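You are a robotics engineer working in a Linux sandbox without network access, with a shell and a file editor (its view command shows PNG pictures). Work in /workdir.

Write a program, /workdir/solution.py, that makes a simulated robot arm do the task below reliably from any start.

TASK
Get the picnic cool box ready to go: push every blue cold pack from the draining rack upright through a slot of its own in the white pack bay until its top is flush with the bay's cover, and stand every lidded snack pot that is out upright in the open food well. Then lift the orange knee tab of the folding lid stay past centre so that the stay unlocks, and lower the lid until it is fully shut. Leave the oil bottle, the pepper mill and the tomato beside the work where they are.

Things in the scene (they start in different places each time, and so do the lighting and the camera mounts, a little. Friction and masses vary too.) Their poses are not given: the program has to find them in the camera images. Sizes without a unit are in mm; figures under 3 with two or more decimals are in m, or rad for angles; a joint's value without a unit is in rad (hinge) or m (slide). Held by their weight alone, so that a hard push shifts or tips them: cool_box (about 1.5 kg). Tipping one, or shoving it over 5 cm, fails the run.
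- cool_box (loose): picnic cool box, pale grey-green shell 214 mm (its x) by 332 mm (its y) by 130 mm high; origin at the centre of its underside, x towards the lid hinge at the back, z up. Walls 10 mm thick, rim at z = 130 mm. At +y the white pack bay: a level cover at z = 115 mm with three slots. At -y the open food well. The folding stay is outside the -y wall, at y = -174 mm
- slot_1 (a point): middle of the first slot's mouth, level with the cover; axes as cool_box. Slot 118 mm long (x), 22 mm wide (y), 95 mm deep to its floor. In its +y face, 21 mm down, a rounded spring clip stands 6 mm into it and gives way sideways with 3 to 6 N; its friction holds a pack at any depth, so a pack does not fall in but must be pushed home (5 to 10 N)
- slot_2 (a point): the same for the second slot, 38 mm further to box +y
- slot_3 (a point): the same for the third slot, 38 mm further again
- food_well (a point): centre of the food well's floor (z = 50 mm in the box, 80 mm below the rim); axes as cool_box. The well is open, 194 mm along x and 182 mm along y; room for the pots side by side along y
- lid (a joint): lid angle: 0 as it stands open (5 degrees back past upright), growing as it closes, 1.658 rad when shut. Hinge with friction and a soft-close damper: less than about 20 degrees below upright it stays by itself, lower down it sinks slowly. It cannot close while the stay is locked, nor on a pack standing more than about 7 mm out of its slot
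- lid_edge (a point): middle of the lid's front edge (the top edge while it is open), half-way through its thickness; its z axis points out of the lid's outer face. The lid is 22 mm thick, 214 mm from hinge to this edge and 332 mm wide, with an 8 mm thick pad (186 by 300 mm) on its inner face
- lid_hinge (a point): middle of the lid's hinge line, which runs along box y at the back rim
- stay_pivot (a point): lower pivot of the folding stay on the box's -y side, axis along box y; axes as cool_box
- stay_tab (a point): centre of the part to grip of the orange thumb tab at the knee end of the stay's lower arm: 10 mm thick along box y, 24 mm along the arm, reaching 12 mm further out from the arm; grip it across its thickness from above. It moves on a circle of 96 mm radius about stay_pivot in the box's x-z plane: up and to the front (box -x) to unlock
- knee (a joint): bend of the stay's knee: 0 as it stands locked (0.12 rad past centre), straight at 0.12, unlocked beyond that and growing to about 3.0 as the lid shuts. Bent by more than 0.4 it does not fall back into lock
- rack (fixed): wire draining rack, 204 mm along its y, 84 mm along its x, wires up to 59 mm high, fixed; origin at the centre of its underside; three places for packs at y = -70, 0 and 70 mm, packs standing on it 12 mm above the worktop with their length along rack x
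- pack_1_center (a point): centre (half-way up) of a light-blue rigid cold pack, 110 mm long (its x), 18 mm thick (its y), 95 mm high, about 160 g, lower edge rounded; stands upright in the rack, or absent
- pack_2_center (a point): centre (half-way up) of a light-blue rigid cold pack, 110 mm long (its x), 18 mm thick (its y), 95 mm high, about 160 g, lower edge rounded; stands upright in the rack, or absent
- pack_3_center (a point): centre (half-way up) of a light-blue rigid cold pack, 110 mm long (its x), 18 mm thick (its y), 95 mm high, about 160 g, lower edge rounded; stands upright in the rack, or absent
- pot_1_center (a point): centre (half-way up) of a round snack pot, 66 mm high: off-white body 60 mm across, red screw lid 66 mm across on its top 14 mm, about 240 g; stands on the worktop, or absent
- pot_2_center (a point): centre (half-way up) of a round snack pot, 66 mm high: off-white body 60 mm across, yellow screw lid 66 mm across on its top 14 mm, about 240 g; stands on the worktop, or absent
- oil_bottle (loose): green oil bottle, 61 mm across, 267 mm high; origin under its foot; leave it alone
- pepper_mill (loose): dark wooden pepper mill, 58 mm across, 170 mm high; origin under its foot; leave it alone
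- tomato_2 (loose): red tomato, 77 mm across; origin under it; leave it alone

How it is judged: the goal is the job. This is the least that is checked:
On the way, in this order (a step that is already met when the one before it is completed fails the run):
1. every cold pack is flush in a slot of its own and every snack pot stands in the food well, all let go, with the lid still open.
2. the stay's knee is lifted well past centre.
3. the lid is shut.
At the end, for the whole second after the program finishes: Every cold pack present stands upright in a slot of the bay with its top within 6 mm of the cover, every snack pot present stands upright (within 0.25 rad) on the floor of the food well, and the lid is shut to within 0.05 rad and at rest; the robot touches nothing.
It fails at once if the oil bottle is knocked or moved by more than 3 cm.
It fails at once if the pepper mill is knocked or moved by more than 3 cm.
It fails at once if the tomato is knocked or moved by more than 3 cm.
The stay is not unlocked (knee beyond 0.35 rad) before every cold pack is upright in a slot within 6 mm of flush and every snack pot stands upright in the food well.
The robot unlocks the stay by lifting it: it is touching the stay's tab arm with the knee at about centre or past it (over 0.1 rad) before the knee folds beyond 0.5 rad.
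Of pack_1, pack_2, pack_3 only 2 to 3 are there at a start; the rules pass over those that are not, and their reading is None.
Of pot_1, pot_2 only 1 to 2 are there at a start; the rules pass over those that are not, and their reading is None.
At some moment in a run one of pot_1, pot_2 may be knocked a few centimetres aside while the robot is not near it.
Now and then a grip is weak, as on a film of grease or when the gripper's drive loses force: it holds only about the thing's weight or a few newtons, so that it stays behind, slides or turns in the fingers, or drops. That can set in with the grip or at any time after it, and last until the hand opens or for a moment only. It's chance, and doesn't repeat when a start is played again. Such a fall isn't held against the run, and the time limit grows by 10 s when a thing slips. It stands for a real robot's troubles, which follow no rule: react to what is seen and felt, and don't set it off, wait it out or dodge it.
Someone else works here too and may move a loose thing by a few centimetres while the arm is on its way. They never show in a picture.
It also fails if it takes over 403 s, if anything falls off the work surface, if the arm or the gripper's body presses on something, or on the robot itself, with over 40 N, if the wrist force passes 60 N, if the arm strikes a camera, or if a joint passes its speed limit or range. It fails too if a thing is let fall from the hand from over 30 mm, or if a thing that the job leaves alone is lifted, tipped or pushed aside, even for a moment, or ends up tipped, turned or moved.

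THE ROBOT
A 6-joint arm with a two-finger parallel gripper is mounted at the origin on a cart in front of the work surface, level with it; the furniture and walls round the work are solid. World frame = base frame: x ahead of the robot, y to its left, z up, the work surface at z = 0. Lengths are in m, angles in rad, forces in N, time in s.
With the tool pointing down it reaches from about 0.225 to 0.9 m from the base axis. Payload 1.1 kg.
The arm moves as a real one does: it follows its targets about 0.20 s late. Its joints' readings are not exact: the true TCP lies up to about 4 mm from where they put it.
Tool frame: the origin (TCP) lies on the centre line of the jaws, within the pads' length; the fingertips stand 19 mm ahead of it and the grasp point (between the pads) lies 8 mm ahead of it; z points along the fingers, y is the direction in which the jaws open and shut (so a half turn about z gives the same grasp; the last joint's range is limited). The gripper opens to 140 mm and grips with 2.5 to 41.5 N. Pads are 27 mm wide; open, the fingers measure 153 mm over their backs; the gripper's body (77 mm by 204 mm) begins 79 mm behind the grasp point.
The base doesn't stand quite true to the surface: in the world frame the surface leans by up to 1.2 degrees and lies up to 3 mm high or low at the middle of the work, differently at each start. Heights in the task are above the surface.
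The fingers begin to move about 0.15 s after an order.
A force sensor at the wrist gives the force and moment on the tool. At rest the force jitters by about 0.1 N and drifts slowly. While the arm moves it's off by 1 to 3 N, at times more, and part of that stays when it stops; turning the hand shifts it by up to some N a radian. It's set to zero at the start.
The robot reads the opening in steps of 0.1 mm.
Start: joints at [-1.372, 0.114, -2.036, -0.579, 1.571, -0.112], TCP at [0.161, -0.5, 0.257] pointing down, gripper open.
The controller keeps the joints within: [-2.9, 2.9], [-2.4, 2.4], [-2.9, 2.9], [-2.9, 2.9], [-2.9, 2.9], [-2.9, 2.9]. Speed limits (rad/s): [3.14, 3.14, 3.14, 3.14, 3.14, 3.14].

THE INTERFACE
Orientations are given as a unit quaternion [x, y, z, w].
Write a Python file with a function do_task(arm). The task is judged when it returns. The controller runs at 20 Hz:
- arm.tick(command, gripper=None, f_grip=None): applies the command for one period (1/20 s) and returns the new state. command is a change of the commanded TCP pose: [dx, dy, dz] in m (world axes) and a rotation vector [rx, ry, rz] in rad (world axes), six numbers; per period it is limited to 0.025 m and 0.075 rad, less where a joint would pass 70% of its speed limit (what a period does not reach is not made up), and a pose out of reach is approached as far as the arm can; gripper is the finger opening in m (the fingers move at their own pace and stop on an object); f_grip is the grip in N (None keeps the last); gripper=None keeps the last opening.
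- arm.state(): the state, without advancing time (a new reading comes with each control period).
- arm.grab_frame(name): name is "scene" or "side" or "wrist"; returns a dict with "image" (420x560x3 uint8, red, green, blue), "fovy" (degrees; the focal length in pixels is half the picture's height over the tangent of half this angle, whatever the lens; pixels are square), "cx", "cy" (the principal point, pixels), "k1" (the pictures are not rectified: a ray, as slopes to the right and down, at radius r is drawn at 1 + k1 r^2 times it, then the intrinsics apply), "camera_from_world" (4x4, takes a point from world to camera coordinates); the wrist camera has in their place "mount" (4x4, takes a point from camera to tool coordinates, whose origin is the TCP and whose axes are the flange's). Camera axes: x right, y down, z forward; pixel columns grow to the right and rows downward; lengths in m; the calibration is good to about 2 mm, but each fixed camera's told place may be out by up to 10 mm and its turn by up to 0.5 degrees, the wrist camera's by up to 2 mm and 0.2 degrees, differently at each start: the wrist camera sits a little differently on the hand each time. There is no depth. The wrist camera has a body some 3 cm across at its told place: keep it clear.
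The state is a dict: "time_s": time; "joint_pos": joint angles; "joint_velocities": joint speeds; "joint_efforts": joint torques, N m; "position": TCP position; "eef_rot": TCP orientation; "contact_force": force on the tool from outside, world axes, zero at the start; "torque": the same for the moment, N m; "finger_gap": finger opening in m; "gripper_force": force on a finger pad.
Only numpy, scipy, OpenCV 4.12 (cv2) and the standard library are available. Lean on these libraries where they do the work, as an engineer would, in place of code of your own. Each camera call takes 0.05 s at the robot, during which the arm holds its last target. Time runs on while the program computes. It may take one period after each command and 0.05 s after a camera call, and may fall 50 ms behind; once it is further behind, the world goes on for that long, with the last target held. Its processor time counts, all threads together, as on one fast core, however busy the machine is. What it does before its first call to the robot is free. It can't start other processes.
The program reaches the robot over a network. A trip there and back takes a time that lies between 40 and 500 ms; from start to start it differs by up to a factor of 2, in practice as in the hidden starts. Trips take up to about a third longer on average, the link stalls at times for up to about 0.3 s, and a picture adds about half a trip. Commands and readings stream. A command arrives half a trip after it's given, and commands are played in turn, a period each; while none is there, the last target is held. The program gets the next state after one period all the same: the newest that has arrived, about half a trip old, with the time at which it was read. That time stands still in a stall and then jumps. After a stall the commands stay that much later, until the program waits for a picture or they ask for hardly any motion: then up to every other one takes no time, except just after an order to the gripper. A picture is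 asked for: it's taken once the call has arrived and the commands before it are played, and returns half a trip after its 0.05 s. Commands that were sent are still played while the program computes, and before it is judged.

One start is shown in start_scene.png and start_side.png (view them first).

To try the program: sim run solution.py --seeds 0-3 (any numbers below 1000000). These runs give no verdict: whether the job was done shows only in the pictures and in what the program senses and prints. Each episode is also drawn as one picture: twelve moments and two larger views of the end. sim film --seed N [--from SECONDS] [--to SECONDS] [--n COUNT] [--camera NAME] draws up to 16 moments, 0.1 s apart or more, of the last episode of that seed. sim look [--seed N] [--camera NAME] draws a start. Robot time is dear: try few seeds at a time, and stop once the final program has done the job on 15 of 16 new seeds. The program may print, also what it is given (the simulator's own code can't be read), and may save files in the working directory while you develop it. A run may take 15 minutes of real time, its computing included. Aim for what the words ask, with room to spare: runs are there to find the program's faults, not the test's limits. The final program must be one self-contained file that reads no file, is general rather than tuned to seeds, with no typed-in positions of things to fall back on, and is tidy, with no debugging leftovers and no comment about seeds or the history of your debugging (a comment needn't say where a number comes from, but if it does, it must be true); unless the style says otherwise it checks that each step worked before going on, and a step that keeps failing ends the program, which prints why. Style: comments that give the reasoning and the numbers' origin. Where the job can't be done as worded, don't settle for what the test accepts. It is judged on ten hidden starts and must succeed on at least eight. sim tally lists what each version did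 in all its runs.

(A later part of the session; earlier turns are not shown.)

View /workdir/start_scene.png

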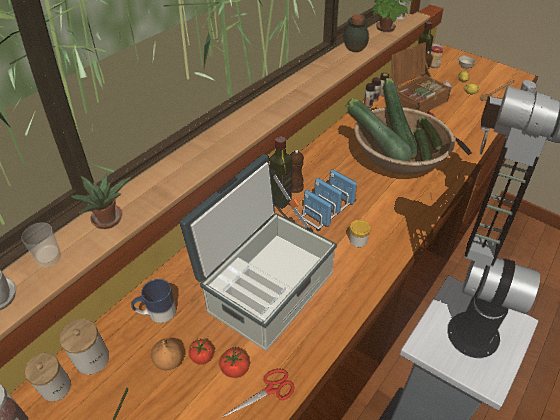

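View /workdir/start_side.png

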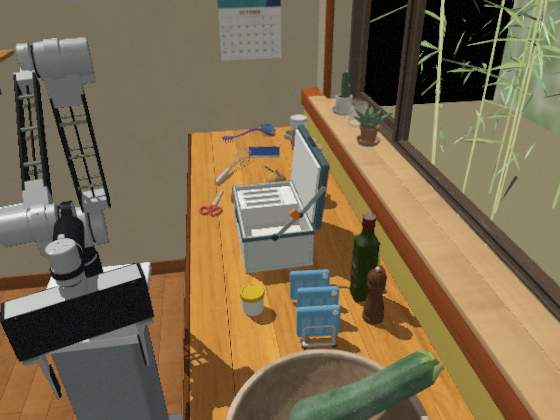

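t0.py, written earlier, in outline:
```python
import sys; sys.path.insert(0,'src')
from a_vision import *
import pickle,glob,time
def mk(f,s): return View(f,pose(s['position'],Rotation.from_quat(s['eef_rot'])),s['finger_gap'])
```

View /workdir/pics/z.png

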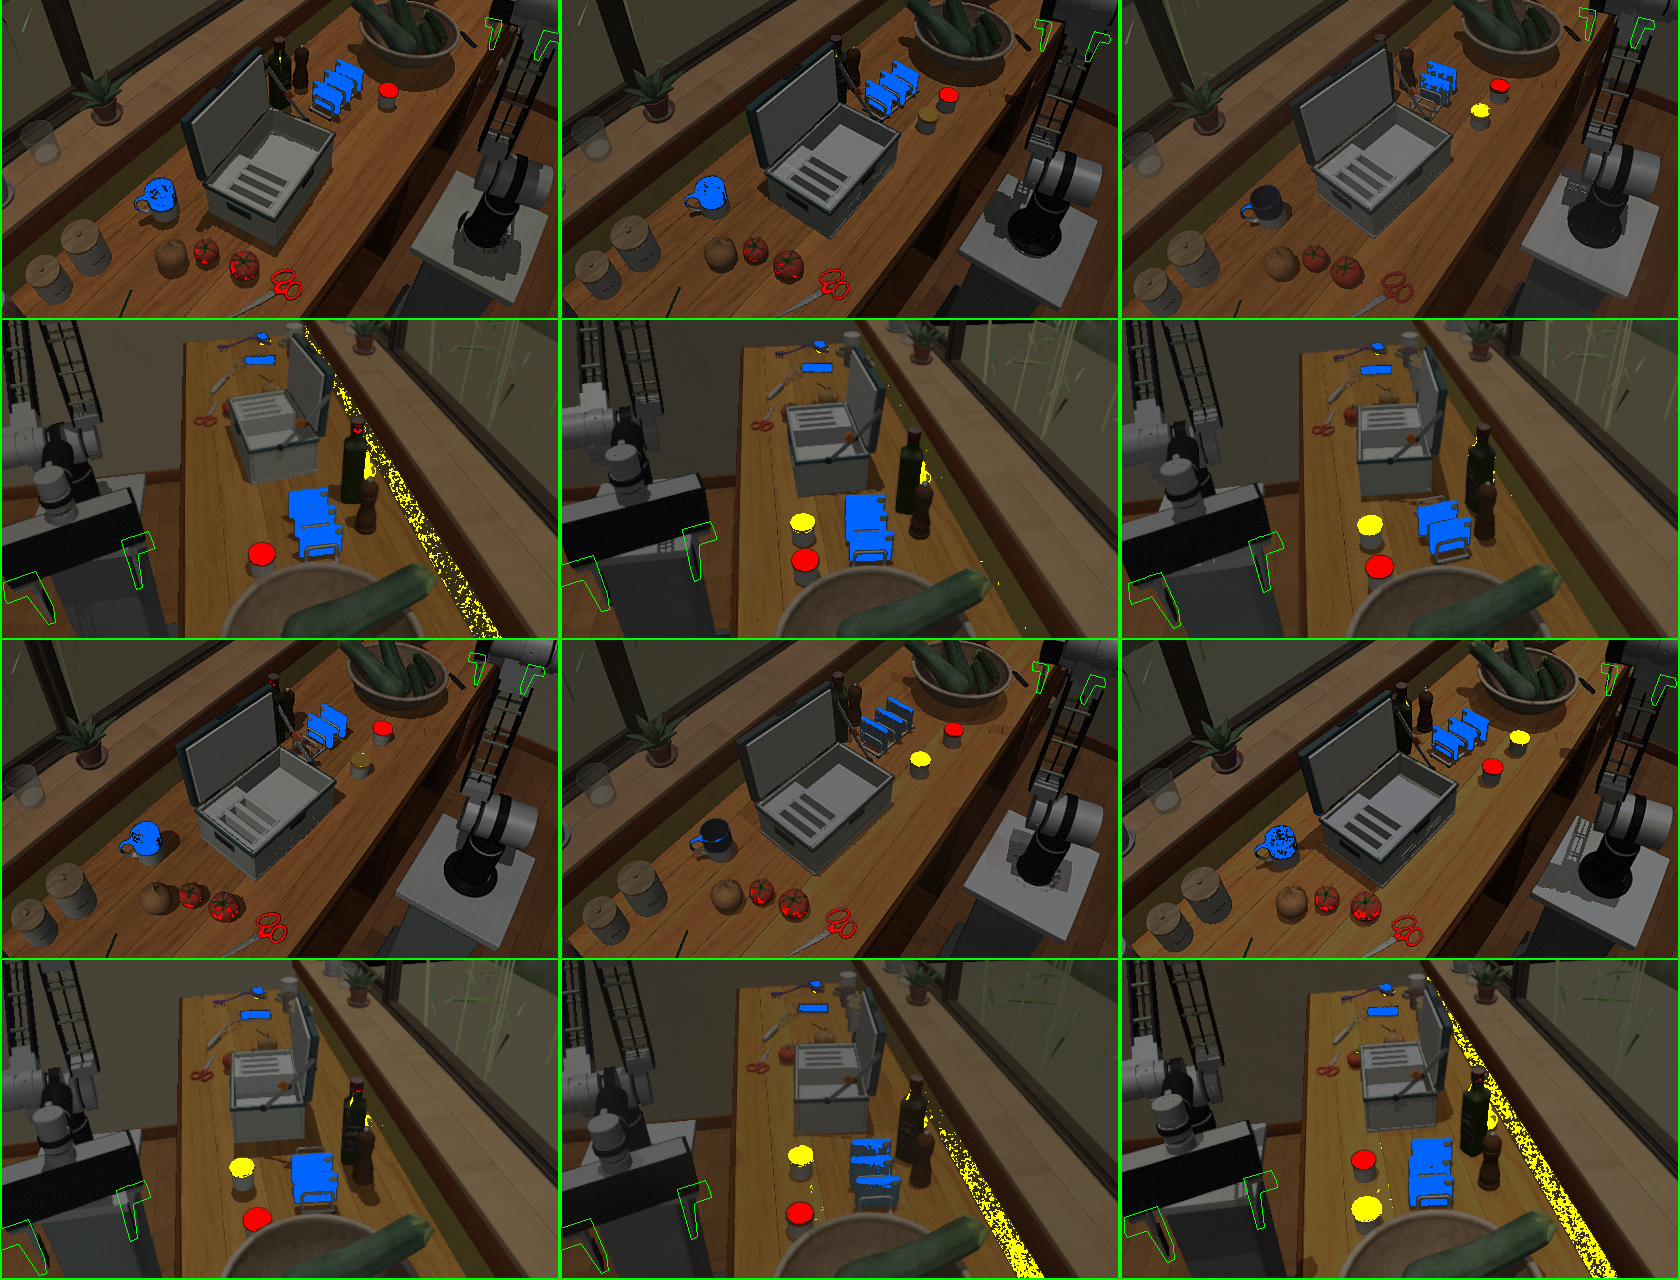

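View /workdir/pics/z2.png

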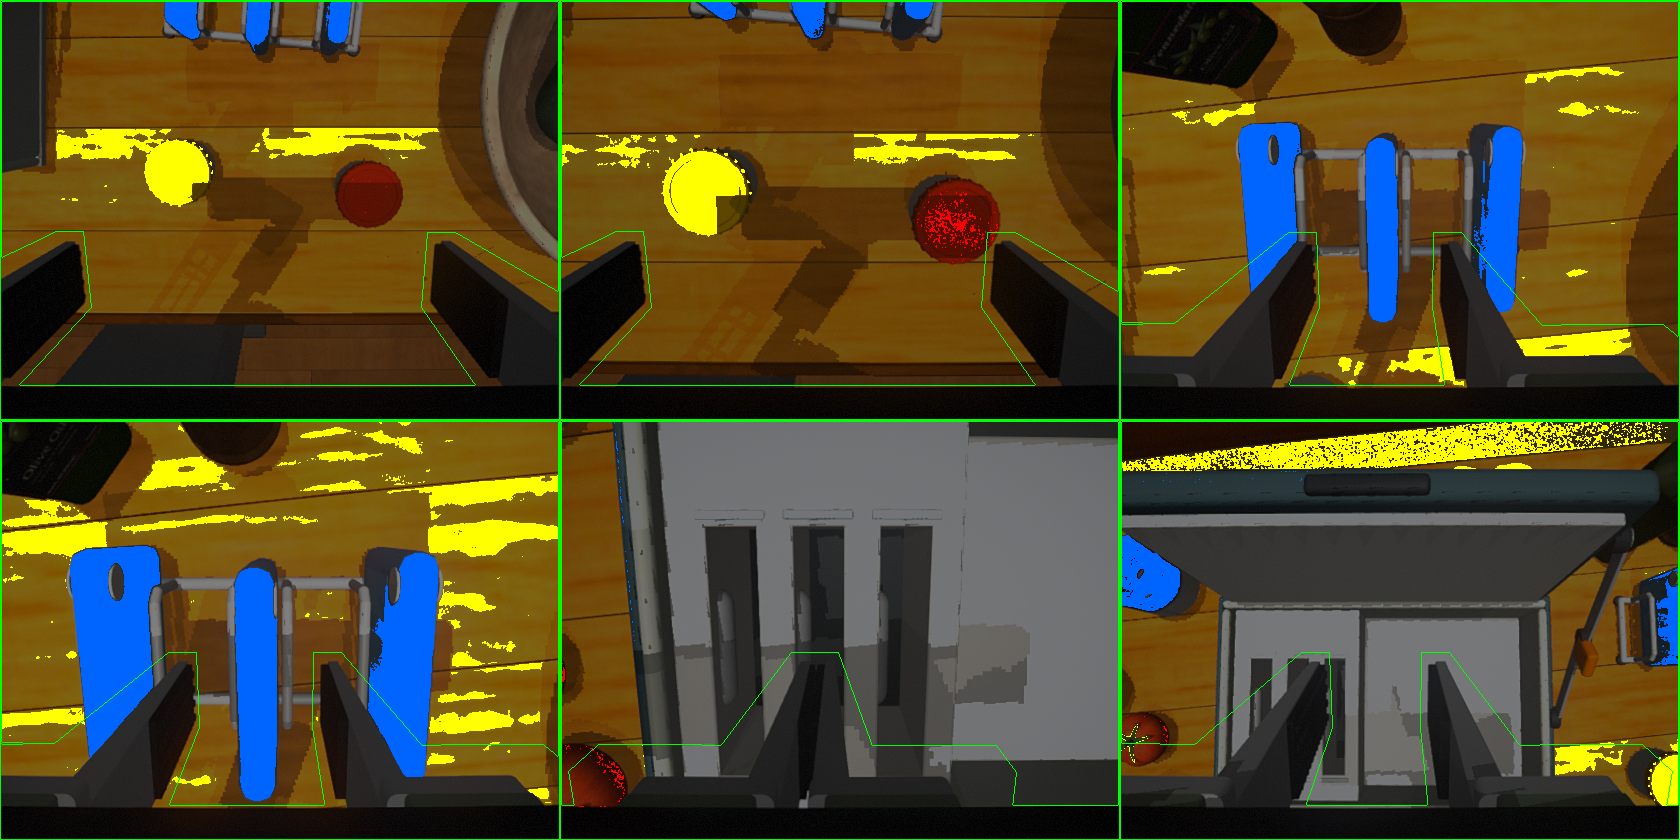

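```bash
cd /workdir; cat src/a_vision.py pl.py > p2.py; cat >> p2.py <<'E'
def do_task(arm):
    b=B(arm); b.snap(('scene','side'))
    v=View(b.fr[0],np.eye(4),.14); bx=search_box(v,pose((.56,0,0)),.3,.4,.4); yw=yaw_of(bx)
    b.move([.25,-.42,.33],v=.3); b.move([.43,-.22,.28],down(0,.2),v=.3); b.snap()
    b.move([.58,-.22,.28],down(0,.2),v=.3); b.snap()
    b.move([.5,-.15,.33],v=.3)
    b.move(apply(bx,[-.031,-.02,.33]),down(yw,.2),v=.3); b.snap()
    b.move(apply(bx,[-.04,.09,.24]),down(yw,.2),v=.3); b.snap()
    b.save('p2_%d'%time.time_ns())
E
sim run p2.py --seeds 6-11 | grep -E "^seed"
python3 -c "
from t0 import *
o=[]
for fn in sorted(glob.glob('d/p2_*')):
    L,F=pickle.load(open(fn,'rb'));o.append(np.vstack([cv2.resize(F[i]['image'][:,:,::-1],None,fx=.65,fy=.65,interpolation=cv2.INTER_AREA) for i in (0,2,3,4,5)]))
cv2.imwrite('pics/z.png',np.hstack(o))
"
```

View /workdir/pics/z.png

```text
seed 6: ran (15.71 s, 1.12 s of it while the program computed)
seed 7: ran (16.95 s, 1.37 s of it while the program computed)
seed 8: ran (15.92 s, 0.82 s of it while the program computed)
seed 9: ran (15.83 s, 1.07 s of it while the program computed)
seed 10: ran (14.77 s, 0.56 s of it while the program computed)
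seed 11: ran (16.23 s, 1.32 s of it while the program computed)
seed 6 drawn, picture: /workdir/pics/film_13_6.png
seed 7 drawn, picture: /workdir/pics/film_13_7.png
seed 8 drawn, picture: /workdir/pics/film_13_8.png
seed 9 drawn, picture: /workdir/pics/film_13_9.png
seed 10 drawn, picture: /workdir/pics/film_13_10.png
seed 11 drawn, picture: /workdir/pics/film_13_11.png
```

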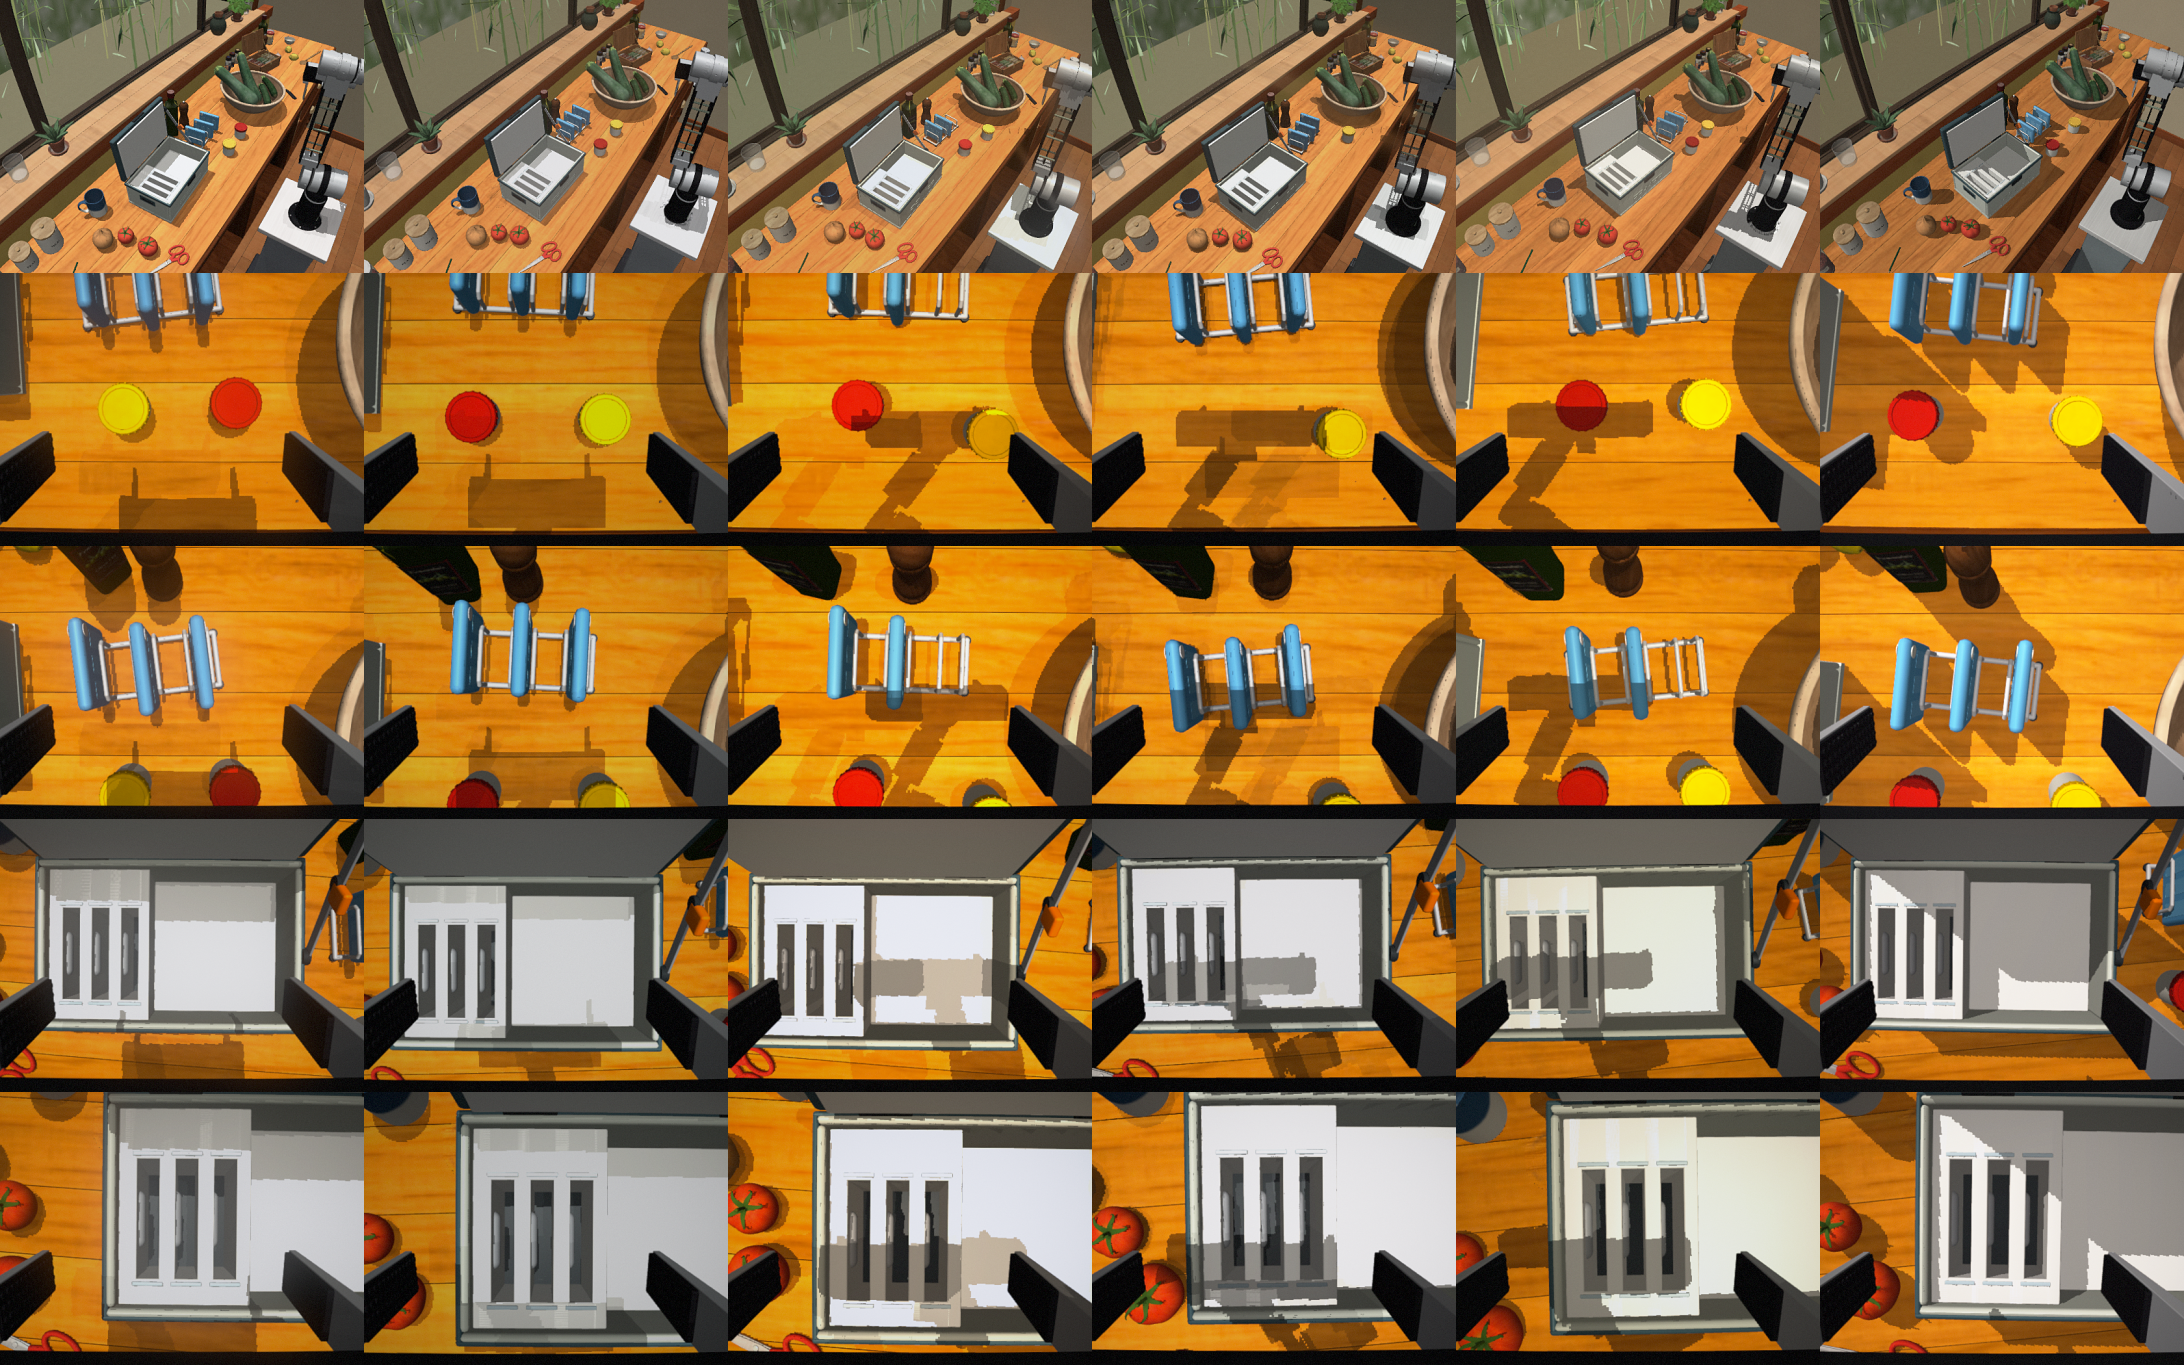

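```bash
cd /workdir; cat > t1.py <<'E'
from t0 import *
o=[]
for fn in sorted(glob.glob('d/p2_*')):
    L,F=pickle.load(open(fn,'rb')); V=[mk(f,f['st']) for f in F]
    b=search_box(V[0],pose((.56,0,0)),.3,.6,.5);bs=search_box(V[1],pose((.56,0,0)),.3,.6,.5)
    b1=search_box(V[4],b,.05,.05,.2); b2,q=fit_box(V[4:],b1,np.array([.01,.01,.01,.03,.03,.05])); b3,q3=fit_box(V[4:5],b1,np.array([.01,.01,.01,.03,.03,.05]))
    print(b[:2,3],round(yaw_of(b),3),bs[:2,3],b2[:3,3],rotation_of(b2).as_rotvec(),round(q,2),(b3-b2)[:3,3],(rotation_of(b3)*rotation_of(b2).inv()).as_rotvec())
    c=[]
    def ch(v): return cv2.split(cv2.GaussianBlur(v.image.astype(np.float32),(0,0),.7))
    r,g,bl=ch(V[2]); c.append((((g-bl)/(r-bl+10)-.3)*360)[100:300,80:480])
    c.append((((g-bl)/(r+10)-.3)*360)[100:300,80:480])
    r,g,bl=ch(V[0]); c.append(cv2.resize((((g-bl)/(np.abs(r-bl)+10)-.3)*360)[150:250,240:440],None,fx=2,fy=2))
    r,g,bl=ch(V[3]); f=((bl-r)/(bl+r+20)); c.append((f*400+128)[70:300,80:480]); c.append(((bl-r)>8)[70:300,80:480]*255.)
    r,g,bl=ch(V[1]);c.append(((bl-r)>8)[150:380,80:480]*255.)
    o.append(np.clip(np.vstack(c),0,255).astype(np.uint8))
cv2.imwrite('pics/z.png',np.hstack(o))
E
python3 t1.py
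```

View /workdir/pics/z.png

```text
[0.568 0.19 ] 0.075 [0.568 0.184] [ 0.5744  0.175  -0.0055] [-0.0109  0.0169  0.0664] 0.95 [ 0.0001 -0.     -0.0002] [-0.0001 -0.0013 -0.0004]
[0.578 0.184] -0.025 [0.57  0.198] [ 0.5615  0.1787 -0.    ] [ 0.0005  0.0187 -0.0296] 0.98 [-0.0002 -0.     -0.0001] [-0.0004 -0.0003 -0.0001]
[0.57 0.21] 0.075 [0.558 0.194] [ 0.5543  0.2112 -0.0048] [-0.0066  0.0095  0.0665] 0.89 [ 0.0001 -0.0001 -0.0004] [-0.0013 -0.0014  0.    ]
[0.556 0.214] -0.075 [0.562 0.222] [ 0.5647  0.2071 -0.001 ] [ 0.0115 -0.0044 -0.0656] 0.87 [-0.0004 -0.0001 -0.0003] [-0.001  -0.     -0.0002]
[0.58  0.178] -0.1 [0.58  0.202] [ 0.5761  0.1742 -0.0036] [ 0.0049  0.0178 -0.0838] 0.9 [-0.0002 -0.     -0.0003] [-0.0018  0.0002  0.0002]
[0.54  0.194] -0.1 [0.538 0.234] [ 0.5463  0.1856 -0.01  ] [-0.0149 -0.0039 -0.1148] 0.89 [ 0.0001 -0.0001 -0.0003] [-0.0004 -0.0014  0.0002]
```

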